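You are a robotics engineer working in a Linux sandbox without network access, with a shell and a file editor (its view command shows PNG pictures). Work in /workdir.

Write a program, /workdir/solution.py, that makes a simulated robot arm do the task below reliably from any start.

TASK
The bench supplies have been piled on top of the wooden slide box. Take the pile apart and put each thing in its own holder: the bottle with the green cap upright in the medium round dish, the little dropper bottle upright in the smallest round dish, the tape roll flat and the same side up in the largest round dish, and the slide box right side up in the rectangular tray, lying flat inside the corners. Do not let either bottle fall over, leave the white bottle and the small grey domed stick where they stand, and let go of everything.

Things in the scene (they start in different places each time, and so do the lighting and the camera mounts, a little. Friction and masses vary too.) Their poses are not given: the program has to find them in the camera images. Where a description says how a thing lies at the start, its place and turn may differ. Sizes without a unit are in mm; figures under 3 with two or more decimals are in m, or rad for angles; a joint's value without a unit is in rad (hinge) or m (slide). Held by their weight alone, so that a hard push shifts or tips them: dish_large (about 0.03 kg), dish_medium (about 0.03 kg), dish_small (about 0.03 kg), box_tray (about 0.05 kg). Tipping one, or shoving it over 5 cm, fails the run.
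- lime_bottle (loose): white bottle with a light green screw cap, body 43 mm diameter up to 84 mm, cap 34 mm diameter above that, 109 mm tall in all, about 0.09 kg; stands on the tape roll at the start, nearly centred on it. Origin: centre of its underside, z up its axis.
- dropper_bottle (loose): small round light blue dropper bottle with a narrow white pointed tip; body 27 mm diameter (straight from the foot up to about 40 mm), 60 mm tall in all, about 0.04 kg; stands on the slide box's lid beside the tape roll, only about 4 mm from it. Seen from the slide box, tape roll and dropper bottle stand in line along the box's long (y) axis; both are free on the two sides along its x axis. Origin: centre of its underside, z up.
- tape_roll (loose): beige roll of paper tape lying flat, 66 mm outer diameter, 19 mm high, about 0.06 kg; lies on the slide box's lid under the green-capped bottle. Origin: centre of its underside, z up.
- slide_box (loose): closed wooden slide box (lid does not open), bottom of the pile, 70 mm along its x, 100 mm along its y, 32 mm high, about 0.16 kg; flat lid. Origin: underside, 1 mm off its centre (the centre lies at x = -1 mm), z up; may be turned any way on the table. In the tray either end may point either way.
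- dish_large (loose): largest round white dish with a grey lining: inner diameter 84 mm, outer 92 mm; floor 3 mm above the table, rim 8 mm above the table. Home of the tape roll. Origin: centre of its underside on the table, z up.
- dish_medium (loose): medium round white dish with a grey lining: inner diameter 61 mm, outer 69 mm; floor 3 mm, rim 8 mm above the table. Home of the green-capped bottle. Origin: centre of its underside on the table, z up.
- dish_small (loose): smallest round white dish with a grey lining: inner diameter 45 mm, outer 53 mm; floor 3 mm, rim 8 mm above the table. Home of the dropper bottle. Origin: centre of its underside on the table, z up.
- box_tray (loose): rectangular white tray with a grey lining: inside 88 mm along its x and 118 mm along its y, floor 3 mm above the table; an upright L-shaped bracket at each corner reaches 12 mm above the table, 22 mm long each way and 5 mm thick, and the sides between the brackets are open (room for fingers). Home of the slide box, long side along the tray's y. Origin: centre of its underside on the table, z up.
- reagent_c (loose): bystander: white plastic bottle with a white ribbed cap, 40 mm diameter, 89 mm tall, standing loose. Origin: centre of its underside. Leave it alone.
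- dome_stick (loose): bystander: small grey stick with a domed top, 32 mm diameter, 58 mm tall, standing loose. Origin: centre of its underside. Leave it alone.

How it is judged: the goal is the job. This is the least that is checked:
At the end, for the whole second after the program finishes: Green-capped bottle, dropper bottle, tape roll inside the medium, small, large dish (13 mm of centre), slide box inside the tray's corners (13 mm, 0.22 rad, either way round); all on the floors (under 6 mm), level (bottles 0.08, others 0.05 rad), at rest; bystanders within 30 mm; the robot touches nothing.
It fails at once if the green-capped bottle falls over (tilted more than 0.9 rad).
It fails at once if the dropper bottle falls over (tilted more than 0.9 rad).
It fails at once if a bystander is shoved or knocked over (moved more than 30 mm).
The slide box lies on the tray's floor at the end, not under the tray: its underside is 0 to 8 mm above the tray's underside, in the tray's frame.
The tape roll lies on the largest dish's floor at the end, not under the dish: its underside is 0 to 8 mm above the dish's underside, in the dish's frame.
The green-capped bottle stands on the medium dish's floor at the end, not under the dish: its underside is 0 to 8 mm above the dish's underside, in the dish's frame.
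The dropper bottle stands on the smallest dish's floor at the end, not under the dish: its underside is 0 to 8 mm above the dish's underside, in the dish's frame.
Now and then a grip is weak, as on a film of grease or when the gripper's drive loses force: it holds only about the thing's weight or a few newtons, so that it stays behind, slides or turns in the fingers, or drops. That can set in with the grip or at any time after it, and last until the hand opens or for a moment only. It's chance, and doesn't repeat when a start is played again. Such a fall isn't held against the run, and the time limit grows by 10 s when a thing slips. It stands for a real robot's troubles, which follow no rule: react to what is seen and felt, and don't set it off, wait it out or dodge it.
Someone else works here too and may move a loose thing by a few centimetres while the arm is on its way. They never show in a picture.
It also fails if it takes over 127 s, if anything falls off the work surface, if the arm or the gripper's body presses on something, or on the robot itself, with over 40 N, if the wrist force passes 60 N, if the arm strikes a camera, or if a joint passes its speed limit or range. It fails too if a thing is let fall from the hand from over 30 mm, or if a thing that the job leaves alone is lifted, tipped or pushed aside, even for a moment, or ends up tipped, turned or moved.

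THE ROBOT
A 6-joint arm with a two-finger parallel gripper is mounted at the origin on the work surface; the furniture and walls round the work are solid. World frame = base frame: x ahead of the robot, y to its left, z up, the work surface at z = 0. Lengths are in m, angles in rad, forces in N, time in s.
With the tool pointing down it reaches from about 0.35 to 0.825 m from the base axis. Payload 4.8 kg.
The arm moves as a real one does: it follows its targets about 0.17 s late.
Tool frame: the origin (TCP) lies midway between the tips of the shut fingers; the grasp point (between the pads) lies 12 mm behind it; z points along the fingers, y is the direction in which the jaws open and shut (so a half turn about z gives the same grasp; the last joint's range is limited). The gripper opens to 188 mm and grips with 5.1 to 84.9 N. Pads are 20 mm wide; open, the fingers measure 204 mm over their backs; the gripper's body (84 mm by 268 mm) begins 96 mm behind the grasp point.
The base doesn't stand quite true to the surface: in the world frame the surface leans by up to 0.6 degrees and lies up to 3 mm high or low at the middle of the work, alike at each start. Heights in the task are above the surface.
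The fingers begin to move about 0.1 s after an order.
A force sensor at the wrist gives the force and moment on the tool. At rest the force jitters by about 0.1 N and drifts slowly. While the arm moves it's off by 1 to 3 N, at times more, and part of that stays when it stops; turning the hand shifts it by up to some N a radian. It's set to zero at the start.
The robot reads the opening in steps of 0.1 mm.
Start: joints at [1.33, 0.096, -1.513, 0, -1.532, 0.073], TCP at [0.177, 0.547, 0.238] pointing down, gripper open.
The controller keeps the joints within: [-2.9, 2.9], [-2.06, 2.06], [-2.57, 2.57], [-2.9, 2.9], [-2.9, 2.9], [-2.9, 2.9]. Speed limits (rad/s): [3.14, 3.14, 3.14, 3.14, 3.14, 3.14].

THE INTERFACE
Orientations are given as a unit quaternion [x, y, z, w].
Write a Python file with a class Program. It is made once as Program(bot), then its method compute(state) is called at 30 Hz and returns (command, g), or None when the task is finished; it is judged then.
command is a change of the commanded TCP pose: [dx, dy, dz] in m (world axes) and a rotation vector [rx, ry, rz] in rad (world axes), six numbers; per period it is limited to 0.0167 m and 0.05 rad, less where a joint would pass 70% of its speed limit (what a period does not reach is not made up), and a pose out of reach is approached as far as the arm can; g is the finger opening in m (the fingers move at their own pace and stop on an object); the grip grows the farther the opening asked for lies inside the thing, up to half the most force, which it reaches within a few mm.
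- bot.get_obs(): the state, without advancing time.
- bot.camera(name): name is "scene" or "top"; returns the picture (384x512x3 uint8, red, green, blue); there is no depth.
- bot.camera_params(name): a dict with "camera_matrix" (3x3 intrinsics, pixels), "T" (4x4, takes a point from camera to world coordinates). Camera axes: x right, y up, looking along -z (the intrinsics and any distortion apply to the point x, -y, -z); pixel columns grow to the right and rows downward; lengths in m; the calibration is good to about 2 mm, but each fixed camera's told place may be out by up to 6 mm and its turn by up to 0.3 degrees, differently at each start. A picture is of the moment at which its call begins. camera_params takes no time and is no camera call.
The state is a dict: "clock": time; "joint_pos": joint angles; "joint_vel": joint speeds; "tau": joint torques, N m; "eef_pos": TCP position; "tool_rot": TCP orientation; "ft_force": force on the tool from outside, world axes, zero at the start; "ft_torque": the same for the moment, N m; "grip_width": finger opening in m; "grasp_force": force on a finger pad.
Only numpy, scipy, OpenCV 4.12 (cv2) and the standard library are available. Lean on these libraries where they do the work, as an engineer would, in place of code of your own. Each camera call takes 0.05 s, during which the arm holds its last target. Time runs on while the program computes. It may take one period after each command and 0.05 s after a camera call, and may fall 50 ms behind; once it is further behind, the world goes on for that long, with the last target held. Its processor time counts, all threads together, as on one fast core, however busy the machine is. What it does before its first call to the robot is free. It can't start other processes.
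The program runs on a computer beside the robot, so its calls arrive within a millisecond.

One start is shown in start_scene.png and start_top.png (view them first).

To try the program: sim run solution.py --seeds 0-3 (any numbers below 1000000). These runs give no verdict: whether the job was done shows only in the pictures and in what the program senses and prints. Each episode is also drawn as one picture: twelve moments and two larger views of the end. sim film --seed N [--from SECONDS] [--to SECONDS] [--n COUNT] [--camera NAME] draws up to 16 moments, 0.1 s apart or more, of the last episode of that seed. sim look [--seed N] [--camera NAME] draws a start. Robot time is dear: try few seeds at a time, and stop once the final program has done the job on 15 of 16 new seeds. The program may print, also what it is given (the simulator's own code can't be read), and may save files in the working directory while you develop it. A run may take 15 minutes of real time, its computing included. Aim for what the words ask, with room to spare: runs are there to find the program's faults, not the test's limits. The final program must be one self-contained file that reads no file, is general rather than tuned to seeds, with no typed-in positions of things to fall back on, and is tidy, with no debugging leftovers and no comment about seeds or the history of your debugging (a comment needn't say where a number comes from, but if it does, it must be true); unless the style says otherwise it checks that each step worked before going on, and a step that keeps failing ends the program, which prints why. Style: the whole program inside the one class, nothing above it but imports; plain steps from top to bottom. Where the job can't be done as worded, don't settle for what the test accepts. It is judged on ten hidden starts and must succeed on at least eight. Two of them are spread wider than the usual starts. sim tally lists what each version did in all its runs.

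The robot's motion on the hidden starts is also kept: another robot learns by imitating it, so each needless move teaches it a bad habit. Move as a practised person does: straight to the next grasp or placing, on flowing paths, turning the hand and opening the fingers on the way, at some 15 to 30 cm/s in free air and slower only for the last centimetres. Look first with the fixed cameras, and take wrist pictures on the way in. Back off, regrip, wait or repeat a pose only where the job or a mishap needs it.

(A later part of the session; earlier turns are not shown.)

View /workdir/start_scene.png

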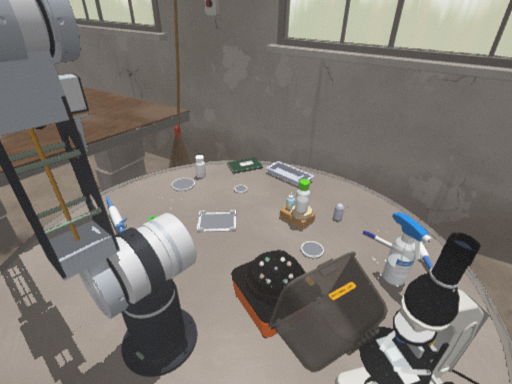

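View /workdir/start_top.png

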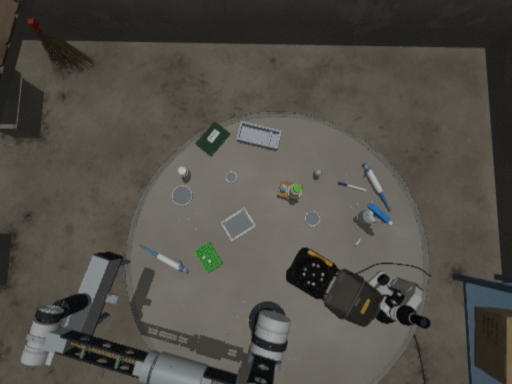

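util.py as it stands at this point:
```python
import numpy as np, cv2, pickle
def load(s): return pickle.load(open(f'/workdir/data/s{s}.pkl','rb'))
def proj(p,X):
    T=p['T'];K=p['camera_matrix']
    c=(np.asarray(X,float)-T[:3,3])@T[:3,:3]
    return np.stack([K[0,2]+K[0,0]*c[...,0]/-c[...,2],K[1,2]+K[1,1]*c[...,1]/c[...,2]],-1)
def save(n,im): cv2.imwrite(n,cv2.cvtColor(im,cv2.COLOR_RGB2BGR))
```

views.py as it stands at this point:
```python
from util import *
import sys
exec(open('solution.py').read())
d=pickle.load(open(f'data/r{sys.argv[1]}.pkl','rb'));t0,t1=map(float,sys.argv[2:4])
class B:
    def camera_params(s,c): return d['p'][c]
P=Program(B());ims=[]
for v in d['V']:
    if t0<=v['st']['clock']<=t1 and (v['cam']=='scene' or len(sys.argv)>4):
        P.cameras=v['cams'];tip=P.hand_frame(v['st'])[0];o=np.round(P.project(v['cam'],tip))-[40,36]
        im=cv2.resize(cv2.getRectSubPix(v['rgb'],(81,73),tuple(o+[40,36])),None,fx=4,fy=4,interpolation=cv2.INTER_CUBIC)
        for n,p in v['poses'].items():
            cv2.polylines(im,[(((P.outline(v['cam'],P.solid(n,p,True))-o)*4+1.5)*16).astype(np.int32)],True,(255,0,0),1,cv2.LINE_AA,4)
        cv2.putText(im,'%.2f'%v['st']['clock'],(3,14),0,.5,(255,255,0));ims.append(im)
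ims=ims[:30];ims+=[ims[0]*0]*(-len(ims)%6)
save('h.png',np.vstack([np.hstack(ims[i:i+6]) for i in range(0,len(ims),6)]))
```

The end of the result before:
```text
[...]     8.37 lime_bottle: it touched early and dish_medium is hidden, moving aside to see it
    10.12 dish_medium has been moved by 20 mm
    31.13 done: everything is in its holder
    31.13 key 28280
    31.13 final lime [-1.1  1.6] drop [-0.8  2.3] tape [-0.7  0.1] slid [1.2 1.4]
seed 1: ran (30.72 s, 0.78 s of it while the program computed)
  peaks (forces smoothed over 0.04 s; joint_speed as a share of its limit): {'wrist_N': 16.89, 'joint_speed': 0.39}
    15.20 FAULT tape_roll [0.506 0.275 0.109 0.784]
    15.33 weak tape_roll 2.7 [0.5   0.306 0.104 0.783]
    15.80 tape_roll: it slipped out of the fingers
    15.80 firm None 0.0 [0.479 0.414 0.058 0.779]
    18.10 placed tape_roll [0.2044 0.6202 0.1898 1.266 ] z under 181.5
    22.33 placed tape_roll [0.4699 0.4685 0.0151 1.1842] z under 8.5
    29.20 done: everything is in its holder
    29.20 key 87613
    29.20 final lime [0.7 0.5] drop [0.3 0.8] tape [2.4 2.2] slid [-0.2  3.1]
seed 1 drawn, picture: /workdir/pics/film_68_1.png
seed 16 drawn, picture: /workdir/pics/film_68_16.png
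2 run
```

```bash
cd /workdir; python3 - <<'E'
from util import *
d=pickle.load(open('data/r87613.pkl','rb'))
for n in d['N']:
    if n[1]=='pick':print(n)
    if n[1]=='track' and n[2]=='tape_roll' and 15<n[0]<25: print('%.2f'%n[0],n[3],np.round(n[4]*1e3,1),n[6],n[7])
for l in d['L']:
    s=l['st']
    if 20.3<s['clock']<22.4: print('%.2f w %.1f F %.1f'%(s['clock'],s['grip_width']*1e3,s['grasp_force']),np.round(l['hand'][:3]*1e3,1),np.round(s['ft_force'][2],1))
E
python3 views.py 87613 19.5 23.5
```

View /workdir/h.png

```text
(4.55, 'pick', 'lime_bottle', True, array([ 0.00126706,  0.        , -0.03607512,  0.        ]))
(8.95, 'pick', 'dropper_bottle', True, array([-0.00021022,  0.        , -0.02514769,  0.        ]))
(13.4667, 'pick', 'tape_roll', True, array([-0.00083357,  0.        , -0.00832011,  0.        ]))
16.38 top [471.  458.3  32.    0. ] None None
16.73 scene [471.  458.3  32.    0. ] None None
17.78 top [471.  458.3  32.    0. ] None None
18.33 scene [481.3 345.    7.    0. ] 1.0 0.8532206
18.68 top [481.3 344.8   7.    0. ] 1.0 1.0235418
19.03 scene [481.4 345.    7.    0. ] 0.9999999 0.90393275
19.38 top [481.4 344.9   7.    0. ] 1.0 1.0235418
19.73 scene [481.2 344.9   7.    0. ] 1.0 0.941517
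20.08 scene [481.3 344.8   7.    0. ] 0.9999999 0.8653539
(20.7667, 'pick', 'tape_roll', True, array([ 0.00014906,  0.        , -0.0065845 ,  0.        ]))
22.50 scene [ 471.   468.4    3.  1180.2] 0.9352993 0.88167477
23.55 top [ 471.   468.4    3.  1180.2] None None
24.60 scene [ 472.2  470.     3.  1180.2] 1.0 0.9017951
(25.5667, 'pick', 'slide_box', True, array([ 0.00039273,  0.        , -0.00933717,  0.        ]))
20.33 w 90.0 F 0.0 [478.8 346.8  37.7] -0.5
20.37 w 90.0 F 0.0 [479.3 346.   33.8] 0.1
20.40 w 90.0 F 0.0 [479.7 345.5  30.2] -0.7
20.43 w 90.0 F 0.0 [479.8 345.3  26.9] -1.3
20.47 w 90.0 F 0.0 [479.9 345.2  23.9] -1.2
20.50 w 90.0 F 0.0 [479.8 345.2  21.3] -0.7
20.53 w 90.0 F 0.0 [479.7 345.2  19. ] 0.1
20.57 w 90.0 F 0.0 [479.7 345.2  17.3] -0.4
20.60 w 87.3 F 0.0 [479.7 345.2  15.9] -0.6
20.63 w 81.8 F 0.0 [479.8 345.1  14.9] -0.2
20.67 w 75.1 F 0.0 [479.9 345.1  14.3] 0.1
20.70 w 68.3 F 0.0 [480.1 345.1  13.8] 0.4
20.73 w 64.8 F 18.8 [480.1 345.1  13.5] 1.5
20.77 w 64.1 F 42.5 [480.2 345.1  13.6] 1.8
20.80 w 64.0 F 42.4 [480.2 345.1  13.6] 2.6
20.83 w 64.0 F 42.4 [480.2 345.1  13.6] 2.9
20.87 w 64.0 F 42.4 [480.2 345.1  13.5] 3.2
20.90 w 64.2 F 28.9 [480.2 345.1  13.5] 3.3
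20.93 w 64.3 F 28.0 [480.1 345.1  13.5] 3.5
20.97 w 64.3 F 27.3 [480.1 345.1  13.5] 3.5
21.00 w 64.3 F 27.1 [480.1 345.1  13.5] 3.5
21.03 w 64.3 F 27.0 [480.1 345.1  13.5] 3.4
21.07 w 64.3 F 26.9 [480.1 345.1  13.5] 3.3
21.10 w 64.3 F 26.9 [480.1 345.1  13.5] 3.2
21.13 w 64.3 F 26.8 [479.7 344.8  13.7] -1.6
21.17 w 64.3 F 26.8 [477.9 343.3  14.7] -3.8
21.20 w 64.3 F 26.8 [475.9 341.6  17.2] -4.1
21.23 w 64.3 F 26.8 [474.9 340.8  21.2] -2.4
21.27 w 64.3 F 26.8 [476.1 343.   25.8] -2.1
21.35 w 64.3 F 26.8 [478.2 354.6  38.4] -1.6
21.38 w 64.3 F 26.8 [478.7 360.6  43.5] 0.8
21.42 w 64.3 F 26.8 [479.1 366.7  47.5] 2.3
21.45 w 64.3 F 26.8 [479.  373.7  49.8] 1.4
21.53 w 64.3 F 26.8 [477.2 394.4  51.7] 0.8
21.57 w 64.3 F 26.8 [477.1 403.6  51.4] -0.7
21.60 w 64.3 F 26.8 [476.7 412.1  51.1] 0.4
21.63 w 64.3 F 26.8 [476.  420.3  50.3] 0.2
21.67 w 64.3 F 26.8 [475.2 428.2  48.6] 0.6
21.70 w 64.3 F 26.8 [474.3 436.   46.6] 0.7
21.73 w 64.3 F 26.8 [473.4 443.2  44.3] 1.4
21.77 w 64.3 F 26.8 [471.8 449.4  41.9] -0.1
21.80 w 64.3 F 26.8 [470.1 455.2  39.3] 0.2
21.88 w 64.3 F 26.8 [467.4 464.9  32.2] -0.5
21.92 w 64.3 F 26.8 [467.8 465.6  29.4] -0.5
21.95 w 64.3 F 26.8 [468.  466.2  26.8] -0.9
21.98 w 64.3 F 26.8 [468.2 466.7  24.4] -0.7
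22.02 w 64.3 F 26.8 [468.2 467.1  22. ] -1.2
22.05 w 64.3 F 26.8 [468.5 467.3  19.9] -1.0
22.08 w 64.3 F 26.8 [468.9 467.7  18.2] -0.9
22.12 w 64.3 F 26.8 [469.4 468.   16.8] -1.0
22.15 w 64.3 F 26.9 [469.4 468.   16.6] 6.7
22.23 w 64.3 F 27.2 [469.4 467.9  16.3] 17.9
22.27 w 64.3 F 27.3 [469.5 468.   16.3] 18.4
22.30 w 64.3 F 27.2 [469.5 468.1  16.3] 16.4
22.33 w 67.0 F 0.0 [469.9 468.5  15.1] 1.0
22.37 w 72.5 F 0.0 [470.1 468.8  13.8] -3.7
```

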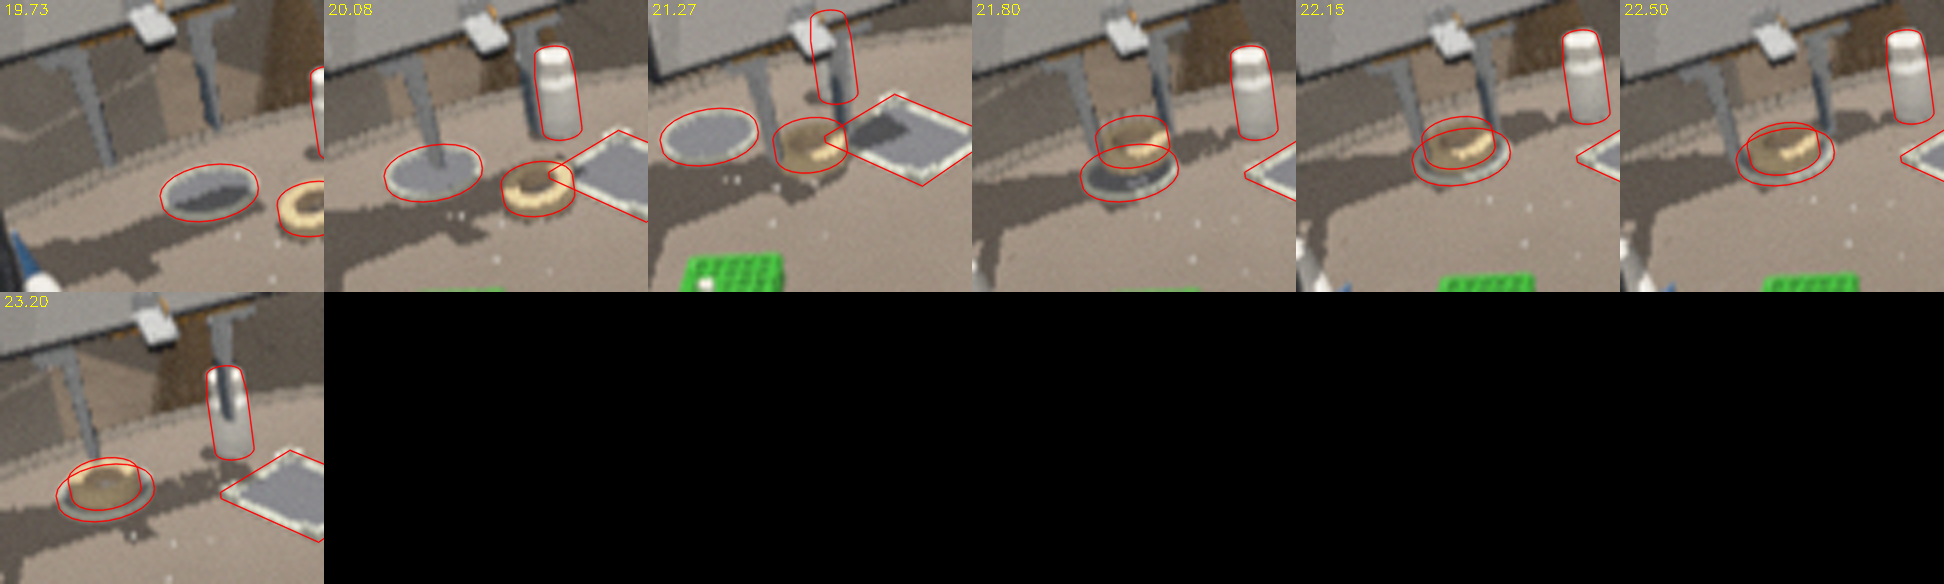

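```bash
cd /workdir; sed -n '505,$p' solution.py; awk 'length>120{print FILENAME": "FNR": "length}' solution.py
```

```text
        """Takes a picture on the move. Returns the things that are no longer where they were."""
        view = self.picture(camera)
        self.looks += 1
        self.sight_hand(view)
        self.calibrate()
        changed = {self.held} if self.held and camera == "scene" and self.track_held(view) else set()
        waiting = sorted((name for name in self.assumed if name != self.held and not self.covered(name)),
                         key=lambda name: (name != target, self.checked.get((camera, name), 0)))
        return changed | {name for name in waiting[:4] if self.track(view, name)}

    def covered(self, name):
        """Whether something still stands on this part of the pile."""
        if name not in ("tape_roll", "slide_box"):
            return False
        pose = self.where(name)
        offsets = [self.where(other) - pose for other in self.HOMES]
        return any(off[2] > 0.015 and np.hypot(*off[:2]) < 0.04 for off in offsets)

    def track(self, view, name):
        """Looks for a thing near its known place. Returns whether it has been moved."""
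        self.checked[view.camera, name] = view.state["clock"]
        pose = self.where(name)
        hidden = self.hidden_from(view, name, pose)
        turns = np.linspace(-0.6, 0.6, 7) if name in self.SQUARE else (0,)
        rough = self.match(view, name, pose, 0.07, turns, hidden)[0]
        if rough.fit < 0.35:
            return False
        shift = rough.pose - pose
        moved = np.hypot(*shift[:2]) > (0.009 if self.exact(view.camera, name) else 0.016) or abs(shift[3]) > 0.15
        fit = self.refine(view, name, rough.pose, hidden=None if moved else hidden)
        if fit.seen < 0.35 or fit.fit < 0.5:
            return False
        if moved and (fit.fit < max(0.6, rough.stay + 0.25) or rough.stay_seen < 0.35 and fit.seen < 0.7):
            return False
        self.confirmed[name] = view.state["clock"]
        if moved:
            print(f"{name} has been moved by {np.hypot(*shift[:2]) * 1000:.0f} mm")
            self.assume(name, fit.pose)
        old = self.sightings[name].get(view.camera)
        if self.exact(view.camera, name) and fit.seen > 0.55 and (not old or fit.seen * fit.fit > 0.9 * old.seen * old.fit):
            self.sightings[name][view.camera] = fit
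        return moved

    @staticmethod
    def exact(camera, name):
        """The dropper bottle's label blurs its foot, so the scene camera gives its distance only roughly."""
        return camera == "top" or name != "dropper_bottle"

    def track_held(self, view):
        """Measures how far the held thing has slid down in the fingers. Returns whether it has."""
        pose = self.held_pose(view.state)
        fit = self.match(view, self.held, pose, 0.08)[0]
        middle = np.r_[pose[:2], fit.height]
        expected = self.project("scene", middle)
        downward = (self.project("scene", middle - [0, 0, 0.01]) - expected) / 0.01
        slide = (fit.pixel - expected) @ downward / (downward @ downward)
        aside = np.linalg.norm(fit.pixel - expected - slide * downward)
        if fit.fit < max(0.45, fit.stay + 0.12) or aside > 2 or slide < (0.006 if self.exact("scene", self.held) else 0.011):
            return False
        print(f"{self.held}: it has slid {slide * 1000:.0f} mm in the fingers")
        self.in_hand[2] -= slide
        self.slid += slide
        self.slipped = True
        return True

    # ------------------------------------------------------------------ geometry

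    @staticmethod
    def wrap(angle):
        """The smallest turn that equals `angle`, a half turn making no difference."""
        return (angle + np.pi / 2) % np.pi - np.pi / 2

    @staticmethod
    def block(*spans):
        """Corners of the block with the given spans in x, y and z."""
        return np.array(list(itertools.product(*spans)), float)

    @staticmethod
    def posed(points, pose):
        c, s = np.cos(pose[3]), np.sin(pose[3])
        return points @ np.array([[c, s, 0], [-s, c, 0], [0, 0, 1]]) + pose[:3]

    def solid(self, name, pose, coloured=False):
        """Points whose convex hull is the thing, or its coloured part."""
        (width, length), height, _, rings = self.SHAPES[name]
        if name in self.SQUARE:
            section = self.block((-0.5, 0.5), (-0.5 * length / width, 0.5 * length / width))
        else:
            turn = np.linspace(0, 2 * np.pi, 24, endpoint=False)
            section = 0.5 * np.c_[np.cos(turn), np.sin(turn)]
        rings = rings if coloured else [(width, 0), (width, height)]
        return self.posed(np.vstack([np.c_[size * section, np.full(len(section), z)] for size, z in rings]), pose)

    def hand_frame(self, state):
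        """Fingertip place, and the hand's turn with z pointing up the hand, in the bench frame."""
        turn = self.lean.inv() * Rotation.from_quat(state["tool_rot"]) * Rotation.from_euler("x", np.pi)
        return self.lean.inv().apply(state["eef_pos"] - [0, 0, self.SURFACE[2]]), turn

    def robot_blocks(self, state):
        """Rough blocks round the fingers, hand and arm links, for telling what they hide."""
        tip, turn = self.hand_frame(state)
        jaw = state["grip_width"] / 2
        hand = [self.block((-0.028, 0.028), (-0.136, 0.136), (0.112, 0.225)),
                self.block((-0.062, 0), (-0.016, 0.016), (0.112, 0.155))]
        for side in (-1, 1):
            hand.append(self.block((-0.011, 0.011), (side * jaw, side * (jaw + 0.010)), (0, 0.06)))
            hand.append(self.block((-0.018, 0.018), (side * jaw, side * (jaw + 0.018)), (0.06, 0.115)))
        hand.append(self.block((-0.03, 0.03), (-0.03, 0.03), (0.225, 0.40)))
        q = state["joint_pos"]
        upper = Rotation.from_euler("ZY", [q[0], q[1]])
        fore = Rotation.from_euler("ZY", [q[0], q[1] - q[2]])
        shoulder = np.array([0, 0, 0.242])
        elbow = shoulder + upper.apply([0, 0, 0.386])
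        arm = [shoulder + upper.apply(self.block((-0.055, 0.055), (-0.09, 0.10), (-0.055, 0.055))),
               shoulder + upper.apply(self.block((-0.04, 0.04), (0.02, 0.125), (0, 0.386))),
               elbow + fore.apply(self.block((-0.055, 0.055), (-0.04, 0.14), (-0.055, 0.055))),
               elbow + fore.apply(self.block((-0.045, 0.045), (-0.045, 0.045), (0, 0.532))),
               elbow + fore.apply(self.block((-0.04, 0.04), (-0.07, 0.08), (0.49, 0.575)))]
        return [tip + turn.apply(part) for part in hand], arm

    # ------------------------------------------------------------------ cameras

    def project(self, camera, points, error=None):
        """Pixels of bench points, allowing for the error in the camera's told pose."""
        lens, place, axes = self.cameras[camera] if error is None else self.corrected(camera, error)
        seen = (points - place) @ axes
        return lens[:2, 2] + seen[..., :2] * [lens[0, 0], -lens[1, 1]] / -seen[..., 2:]

    def unproject(self, camera, pixel, height, error=None):
        """The bench point at the given height that shows at a pixel."""
        lens, place, axes = self.cameras[camera] if error is None else self.corrected(camera, error)
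        ray = axes @ np.r_[(pixel - lens[:2, 2]) / [lens[0, 0], -lens[1, 1]], -1]
        return place + ray * (height - place[2]) / ray[2]

    def corrected(self, camera, error):
        lens, place, axes = self.told[camera]
        return lens, place + error[:3], cv2.Rodrigues(error[3:].copy())[0] @ axes

    def error_rows(self, camera, measure):
        """measure(error) at no error, and its derivatives by the twelve errors of the two cameras."""
        value = measure(np.zeros(6))
        rows = np.zeros((len(value), 12))
        first = 6 * list(self.told).index(camera)
        for i, nudge in enumerate(1e-3 * np.eye(6)):
            rows[:, first + i] = (measure(nudge) - value) / 1e-3
        return value, rows

    def outline(self, camera, points):
        return cv2.convexHull(self.project(camera, points).astype(np.float32))[:, 0]

    def paint(self, mask, camera, solids, rim=2):
        """Marks the solids' silhouettes, grown by a thin rim, in a picture-sized mask."""
        for points in solids:
            outline = np.round(self.outline(camera, points) * 16).astype(np.int32)
            cv2.fillConvexPoly(mask, outline, 1, shift=4)
            if rim:
                cv2.polylines(mask, [outline], True, 1, rim, shift=4)
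        return mask

    def picture(self, camera):
        """A picture as brightness and colour relative to the table's, and what the robot hides."""
        state = self.bot.get_obs()
        rgb = self.bot.camera(camera).astype(np.float32) + 4
        spots = self.project(camera, self.block(np.arange(0.4, 0.7, 0.02), np.arange(-0.3, 0.4, 0.02), [0]))
        hand, arm = self.robot_blocks(state)
        arm_mask = self.paint(np.zeros(rgb.shape[:2], np.uint8), camera, arm + hand[-1:])
        hidden = self.paint(arm_mask.copy(), camera, hand)
        cols, rows = np.round(spots).astype(int).T
        table = np.median(np.log(rgb[rows, cols][hidden[rows, cols] == 0]), axis=0)
        return SimpleNamespace(camera=camera, state=state, rgb=rgb, table=table.astype(np.float32),
                               hand=hand, arm=arm_mask, hidden=hidden)

    @staticmethod
    def likeness(view, colour, window):
        """How much each pixel of a window has the named colour, from 0 to 1."""
        def ramp(value, low, high):
            return np.clip((value - low) / (high - low), 0, 1)

        r, g, b = cv2.split(np.log(view.rgb[window]) - view.table)
        red, blue = r - g, b - g
        if colour == "green":
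            return ramp(np.minimum(-red / 0.55, -blue / 0.85), 0.15, 0.75) * ramp(red - blue, -0.15, 0.05)
        if colour == "blue":
            pale = ramp(-red, 0, 0.06) * np.maximum(ramp(-red - 0.6 * blue, 0.05, 0.13), 0.2)  # white counts a little
            return pale * ramp(red + blue, -0.36, -0.26) * ramp(blue, 0.34, 0.26) * ramp(g, -1.1, -0.8)
        if colour == "wood":
            return ramp(red, 0.03, 0.15) * ramp(-blue, 0.03, 0.15) * ramp(g, -1.7, -1.4)
        if colour == "beige":
            return ramp(np.minimum(-blue, -blue - 1.85 * red), 0.02, 0.10) * ramp(red, -0.14, -0.08) * ramp(g, -1.3, -1)
        if colour == "grey":
            return ramp(blue - red, 0.015, 0.085) * ramp(red, -0.22, -0.14)
        unlike_table = [ramp(blue - red, 0.03, 0.07), ramp(np.hypot(red, blue), 0.2, 0.3), ramp(g, -0.8, -1.0)]
        return np.max(unlike_table, axis=0)

    def sight_hand(self, view):
        """Finds the light-to-dark edges of the gripper's body, whose true place is known."""
        thick, long, low, high = self.HAND_FACE
        spread = np.linspace(-0.75, 0.75, 7)
        edges = []  # point, direction along the edge, direction to the dark side, face normal
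        for s, t in itertools.product((-1, 1), repeat=2):
            edges += [[(s * thick, t * y, low), (0, 1, 0), (0, 0, -1), (s, 0, 0)]
                      for y in np.linspace(0.035, 0.11, 5)]
            edges += [[(s * thick, t * long, z), (0, 0, 1), (0, t, 0), (s, 0, 0)]
                      for z in (high + low + spread * (high - low)) / 2]
            edges += [[(s * thick * x, t * long, high), (1, 0, 0), (0, t, 0), (0, 0, 1)]
                      for x in (0.15, 0.4, 0.65)]
        tip, turn = self.hand_frame(view.state)
        points, along, darkward, facing = np.moveaxis(np.array(edges) @ turn.as_matrix().T, 1, 0)
        points = points + tip
        pixels = self.project(view.camera, points)
        tangent = self.project(view.camera, points + 0.001 * along) - pixels
        normal = tangent[:, ::-1] * [-1, 1] / np.linalg.norm(tangent, axis=1, keepdims=True)
        outward = self.project(view.camera, points + 0.001 * darkward) - pixels
        normal *= np.sign(np.sum(normal * outward, axis=1, keepdims=True))

        steps = np.arange(-4.75, 4.76, 0.25)
        probes = (pixels[:, None] + normal[:, None] * steps[:, None]).astype(np.float32)
        profile = cv2.remap(view.rgb, probes, None, cv2.INTER_LINEAR).mean(axis=2)
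        light, dark, steps = profile[:, :-6], profile[:, 6:], steps[3:-3]
        fall = light - dark
        best = np.arange(len(fall)), fall.argmax(axis=1)
        weight = np.maximum(fall - 0.7 * fall[best][:, None], 1e-6) * (abs(steps - steps[best[1], None]) < 1.5)
        offset = weight @ steps / weight.sum(axis=1)

        sight = self.cameras[view.camera][1] - points
        good = np.sum(sight * facing, axis=1) > 0.3 * np.linalg.norm(sight, axis=1)
        good &= (dark[best] < 0.7 * light[best]) & (abs(offset) < 3.6)
        good &= cv2.remap(view.arm, probes[:, 19:20].copy(), None, cv2.INTER_NEAREST, borderValue=1)[:, 0] == 0
        if good.any():
            points, normal, found = points[good], normal[good], (pixels + normal * offset[:, None])[good]
            value, rows = self.error_rows(view.camera, lambda error: np.sum(
                (self.project(view.camera, points, error) - found) * normal, axis=1))
            self.hand_sightings = self.hand_sightings[-23:] + [np.c_[rows, value] / 0.5]

    def calibrate(self):
        """Corrects both cameras so that they agree with the hand's true place and with each other."""
        system = np.vstack([np.c_[np.eye(12) / self.CAMERA_DOUBT, np.zeros(12)]]
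                           + self.hand_sightings + self.shared_sightings)
        rows, value = system[:, :12], system[:, 12]

        def loss(squares):  # plain squares for the told poses, Cauchy for the sightings
            terms = np.array([np.log1p(squares), 1 / (1 + squares), np.zeros_like(squares)])
            terms[0, :12], terms[1, :12] = squares[:12], 1
            return terms

        self.errors = least_squares(lambda e: rows @ e + value, self.errors, lambda e: rows.copy(), loss=loss,
                                    x_scale=self.CAMERA_DOUBT, ftol=1e-4, max_nfev=12).x
        for camera, error in zip(self.told, self.errors.reshape(2, 6)):
            self.cameras[camera] = self.corrected(camera, error)

    def tie_cameras(self):
        """Notes that whatever both cameras see well is in one and the same place for both."""
        for name in list(self.HOMES.values()) + ["lime_bottle"]:
            sightings = self.sightings[name]
            if len(sightings) == 2 and min(s.seen * s.fit for s in sightings.values()) > 0.6:
                parts = [self.error_rows(camera, lambda error: self.unproject(camera, s.pixel, s.height, error)[:2])
                         for camera, s in sightings.items()]
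                self.shared_sightings.append(np.c_[parts[0][1] - parts[1][1], parts[0][0] - parts[1][0]] / 0.0015)

    # ------------------------------------------------------------------ finding things

    def where(self, name):
        """A thing's pose from its latest sightings, under the present camera corrections."""
        if name == self.held:
            return self.held_pose(self.state)
        if not self.sightings[name]:
            return self.assumed[name].copy()
        sightings = self.sightings[name].values()
        weights = np.array([s.seen * s.fit * (2 if s.camera == "top" else 1) for s in sightings]) ** 2
        places = [self.unproject(s.camera, s.pixel, s.height) for s in sightings]
        yaw = np.angle(weights @ np.exp([2j * s.pose[3] for s in sightings])) / 2
        return np.r_[np.average(places, axis=0, weights=weights)[:2], self.assumed[name][2], yaw]

    def assume(self, name, pose):
        self.assumed[name], self.sightings[name] = np.array(pose), {}

    def hidden_from(self, view, name, pose):
        """Mask of the pixels where the robot or another thing may stand in front of this one."""
        eye = self.cameras[view.camera][1]
        solids = []
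        for other in self.assumed:
            if other != name and other in self.HOMES.values():
                if self.SHAPES[name][2] == "grey":
                    solids.append(self.solid(other, self.where(other)))
            elif other != name:
                at = self.held_pose(view.state) if other == self.held else self.where(other)
                level = abs(at[2] - pose[2]) < 0.01 and name not in self.HOMES.values()
                if np.linalg.norm((at - pose)[:2]) < 0.35 and (
                        np.linalg.norm(at[:2] - eye[:2]) < np.linalg.norm(pose[:2] - eye[:2]) if level
                        else at[2] > pose[2] - 0.005):
                    solids.append(self.solid(other, at))
        distance = np.linalg.norm(pose[:2] - eye[:2])
        solids += [part for part in view.hand if self.SHAPES[name][2] in ("grey", "blue") or view.camera == "top"
                   or np.linalg.norm(part[:, :2] - eye[:2], axis=1).min() < distance]
        return self.paint(view.arm.copy(), view.camera, solids, rim=1)

    def template(self, camera, name, pose):
        """Kernels for the bands just inside and just outside a thing's silhouette, and its middle."""
        middle = np.r_[pose[:2], pose[2] + np.mean(self.SHAPES[name][3], axis=0)[1]]
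        centre = self.project(camera, middle)
        outline = self.outline(camera, self.solid(name, pose, coloured=True)) - centre
        half = int(abs(outline).max()) + 4
        fine = np.zeros((4 * (2 * half + 1),) * 2, np.uint8)
        cv2.fillConvexPoly(fine, np.round(((outline + half) * 4 + 1.5) * 16).astype(np.int32), 255, shift=4)
        shape = cv2.resize(fine.astype(np.float32) / 255, None, fx=0.25, fy=0.25, interpolation=cv2.INTER_AREA)
        edge = cv2.GaussianBlur(shape, (0, 0), 0.6) - cv2.GaussianBlur(shape, (0, 0), 1.6)
        return [band / band.sum() for band in (np.maximum(edge, 0), np.maximum(-edge, 0))], centre, middle[2]

    def match(self, view, name, pose, reach, turns=(0,), hidden=None, count=1):
        """The best matches of a thing's silhouette within `reach` of a pose, best first.

        Of a match, `fit` is the contrast of the thing's colour across the outline, `seen` the share
        of the outline that is in view, and `stay` and `stay_seen` the same at the given pose.
        """
        hidden = self.hidden_from(view, name, pose) if hidden is None else hidden
        templates = [self.template(view.camera, name, pose + [0, 0, 0, turn]) for turn in turns]
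        _, centre, height = templates[0]
        bounds = self.project(view.camera, self.block((-reach, reach), (-reach, reach), [0]) + [*pose[:2], height])
        pad = max(len(bands[0]) for bands, _, _ in templates) // 2 + 2
        low = np.clip(bounds.min(axis=0) - pad, 0, np.array(hidden.shape[::-1]) - 12).astype(int)
        high = np.maximum(bounds.max(axis=0) + pad + 1, low + 12).astype(int)
        window = np.s_[low[1]:high[1], low[0]:high[0]]
        shown = 1 - hidden[window].astype(np.float32)
        if self.SHAPES[name][2] == "grey":  # black equipment may stand in front
            shown *= view.rgb[window][..., 1] > 0.33 * np.exp(view.table[1])
        layers = np.dstack([self.likeness(view, self.SHAPES[name][2], window) * shown, shown])
        scores, shares = [], []
        for bands, _, _ in templates:
            inner, outer = (cv2.filter2D(layers, -1, band, borderType=cv2.BORDER_CONSTANT) for band in bands)
            shares.append(np.minimum(inner[..., 1], outer[..., 1]))
            contrast = inner[..., 0] / (inner[..., 1] + 0.01) - outer[..., 0] / (outer[..., 1] + 0.01)
            scores.append(contrast * np.minimum(1, shares[-1] / 0.35) / self.PATCHY.get(name, 1))
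        stay, stay_seen = (cv2.getRectSubPix(maps[len(turns) // 2], (1, 1), tuple(centre - low))[0, 0]
                           for maps in (scores, shares))
        circle = np.array([[reach * np.cos(a), reach * np.sin(a), 0] for a in np.arange(0, 6.2, 0.4)])
        allowed = self.paint(np.zeros_like(hidden), view.camera, [circle + [*pose[:2], height]], rim=0)
        peaks = np.where(allowed[window] > 0, np.max(scores, axis=0), -1)

        matches = []
        for _ in range(count):
            peak = np.array(np.unravel_index(peaks.argmax(), peaks.shape)[::-1])
            cv2.circle(peaks, tuple(map(int, peak)), 6, -1.0, -1)
            zoom = np.array([[0.125, 0, peak[0] - 1], [0, 0.125, peak[1] - 1]])
            fine = np.array([cv2.warpAffine(score, zoom, (17, 17), flags=cv2.INTER_LANCZOS4 | cv2.WARP_INVERSE_MAP)
                             for score in scores])
            k, row, col = np.unravel_index(fine.argmax(), fine.shape)
            pixel, turn = low + peak - 1 + np.array([col, row]) / 8, turns[k]
            if 0 < k < len(turns) - 1:
                before, top, after = fine[k - 1:k + 2].max(axis=(1, 2))
                turn += (turns[1] - turns[0]) * (after - before) / (4 * top - 2 * before - 2 * after + 1e-9)
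            found = np.r_[self.unproject(view.camera, pixel, height)[:2], pose[2], pose[3] + turn]
            matches.append(SimpleNamespace(camera=view.camera, pixel=pixel, height=height, pose=found,
                                           fit=fine.max(), seen=shares[k][peak[1], peak[0]],
                                           stay=stay, stay_seen=stay_seen))
        return matches

    def refine(self, view, name, pose, reach=0.012, hidden=None):
        turns = np.linspace(-0.12, 0.12, 5) if name in self.SQUARE else (0,)
        return self.match(view, name, pose, reach, turns, hidden)[0]

    def white_rim(self, view, name, pose):
        """The share of a holder's rim that is brighter than both its lining and the table."""
        (width, length), turn = self.SHAPES[name][0], np.linspace(0.1, 2 * np.pi, 32)
        rays = np.c_[np.cos(turn), np.sin(turn), np.zeros(32)]
        edge = 0.5 / np.max(abs(rays[:, :2]) / [width, length], axis=1, keepdims=True) if name in self.SQUARE else width / 2
        rings = np.array([rays * radius + [0, 0, 0.006] for radius in (0.55 * edge, edge - 0.0025, edge + 0.008)])
        pixels = self.project(view.camera, self.posed(rings, pose)).astype(np.float32)
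        lining, rim, table = cv2.remap(view.rgb, pixels, None, cv2.INTER_LINEAR).mean(axis=2)
        return np.mean((rim > 1.04 * lining) & (rim > 1.02 * table))

    def search(self, views, name, around, reach, heights):
        """Finds a thing afresh: candidates from the top view, judged by both views."""
        turns = np.arange(14) * np.pi / 14 if name in self.SQUARE else (0,)
        grey, best = self.SHAPES[name][2] == "grey", (0, [])
        for height in heights:
            start = np.r_[around[:2], height, 0]
            hidden = views["top"].hidden
            if grey:
                known = [self.solid(other, self.where(other)) for other in self.assumed if other != name]
                hidden = self.paint(hidden.copy(), "top", known, rim=0)
            else:
                hidden = self.hidden_from(views["top"], name, start)
            for rough in self.match(views["top"], name, start, reach, turns, hidden, 4 if reach > 0.1 else 1):
                top = self.refine(views["top"], name, rough.pose, hidden=hidden if grey else None)
                side = self.refine(views["scene"], name, top.pose, reach=0.022 if reach > 0.1 else 0.01)
                score = top.fit * min(1, 2 * top.seen) + 0.4 * side.fit * side.seen
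                if name in self.HOMES.values():
                    score += 0.6 * self.white_rim(views["top"], name, top.pose)
                if top.fit > 0.4 and np.hypot(*top.pose[:2]) > 0.25 and score > best[0]:
                    best = score, [top, side]
        if best[0]:
            self.assume(name, best[1][0].pose)
            self.sightings[name] = {s.camera: s for s in best[1]
                                    if s.camera == "top" or s.fit > 0.5 and s.seen > 0.6 and self.exact(s.camera, name)}
        return best[0] > 0

    def map_clutter(self, views):
        """Points on top of everything else on the bench, by carving space with the two silhouettes."""
        grid = np.stack(np.meshgrid(np.arange(0.15, 0.95, 0.01), np.arange(-0.62, 0.65, 0.01)), axis=-1)
        filled = np.ones((15,) + grid.shape[:2], bool)
        levels = 0.02 * np.arange(15)
        for camera, view in views.items():
            solid = (self.likeness(view, "other", np.s_[:, :]) > 0.5).astype(np.uint8)
            solid = cv2.morphologyEx(cv2.medianBlur(solid, 3), cv2.MORPH_CLOSE, np.ones((3, 3)))
            if camera == "top":
                known = [self.solid(name, self.where(name)) for name in self.assumed]
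                solid[self.paint(cv2.dilate(view.hidden, np.ones((7, 7))), camera, known, rim=5) > 0] = 0
            for k, z in enumerate(levels):
                pixels = self.project(camera, np.dstack([grid, np.full(grid.shape[:2], z)]))
                filled[k] &= cv2.remap(solid, pixels.astype(np.float32), None, cv2.INTER_NEAREST) > 0
        for k in range(1, len(levels)):  # nothing floats
            filled[k] &= cv2.dilate(filled[k - 1].astype(np.uint8), np.ones((3, 3))) > 0
        tops = np.max(filled * (levels[:, None, None] + 0.015), axis=0)
        self.clutter = np.c_[grid[tops > 0], tops[tops > 0]]

    def survey(self, views):
        """Finds everything in the first two pictures."""
        for view in views.values():
            self.sight_hand(view)
        middle, box, tape = np.array([0.55, 0.05]), self.SHAPES["slide_box"][1], self.SHAPES["tape_roll"][1]
        if not self.search(views, "lime_bottle", middle, 0.55, [box + tape]):
            raise RuntimeError("cannot find lime_bottle")
        pile = self.where("lime_bottle")
        self.assume("tape_roll", pile - [0, 0, tape, 0])
        dropper_seen = self.search(views, "dropper_bottle", pile, 0.075, [box])
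        if not self.search(views, "slide_box", pile, 0.075, [0]):
            raise RuntimeError("cannot find slide_box")
        for name in list(self.SHAPES)[4:]:
            if not self.search(views, name, middle, 0.55, [0]) and name in self.HOMES.values():
                raise RuntimeError(f"cannot find {name}")
        self.tie_cameras()
        self.calibrate()
        pile, base = self.where("lime_bottle") - [0, 0, tape, 0], self.where("slide_box")
        self.assume("tape_roll", pile)
        if not dropper_seen:  # hidden behind the tall bottle: it stands beside the tape, along the box
            along = np.array([-np.sin(base[3]), np.cos(base[3]), 0, 0])
            apart = (self.SHAPES["tape_roll"][0][0] + self.SHAPES["dropper_bottle"][0][0]) / 2 + 0.004
            self.assume("dropper_bottle", pile + along * np.sign(along @ (base - pile)) * apart)
        self.map_clutter(views)
solution.py: 544: 124
solution.py: 562: 125
solution.py: 869: 124
```

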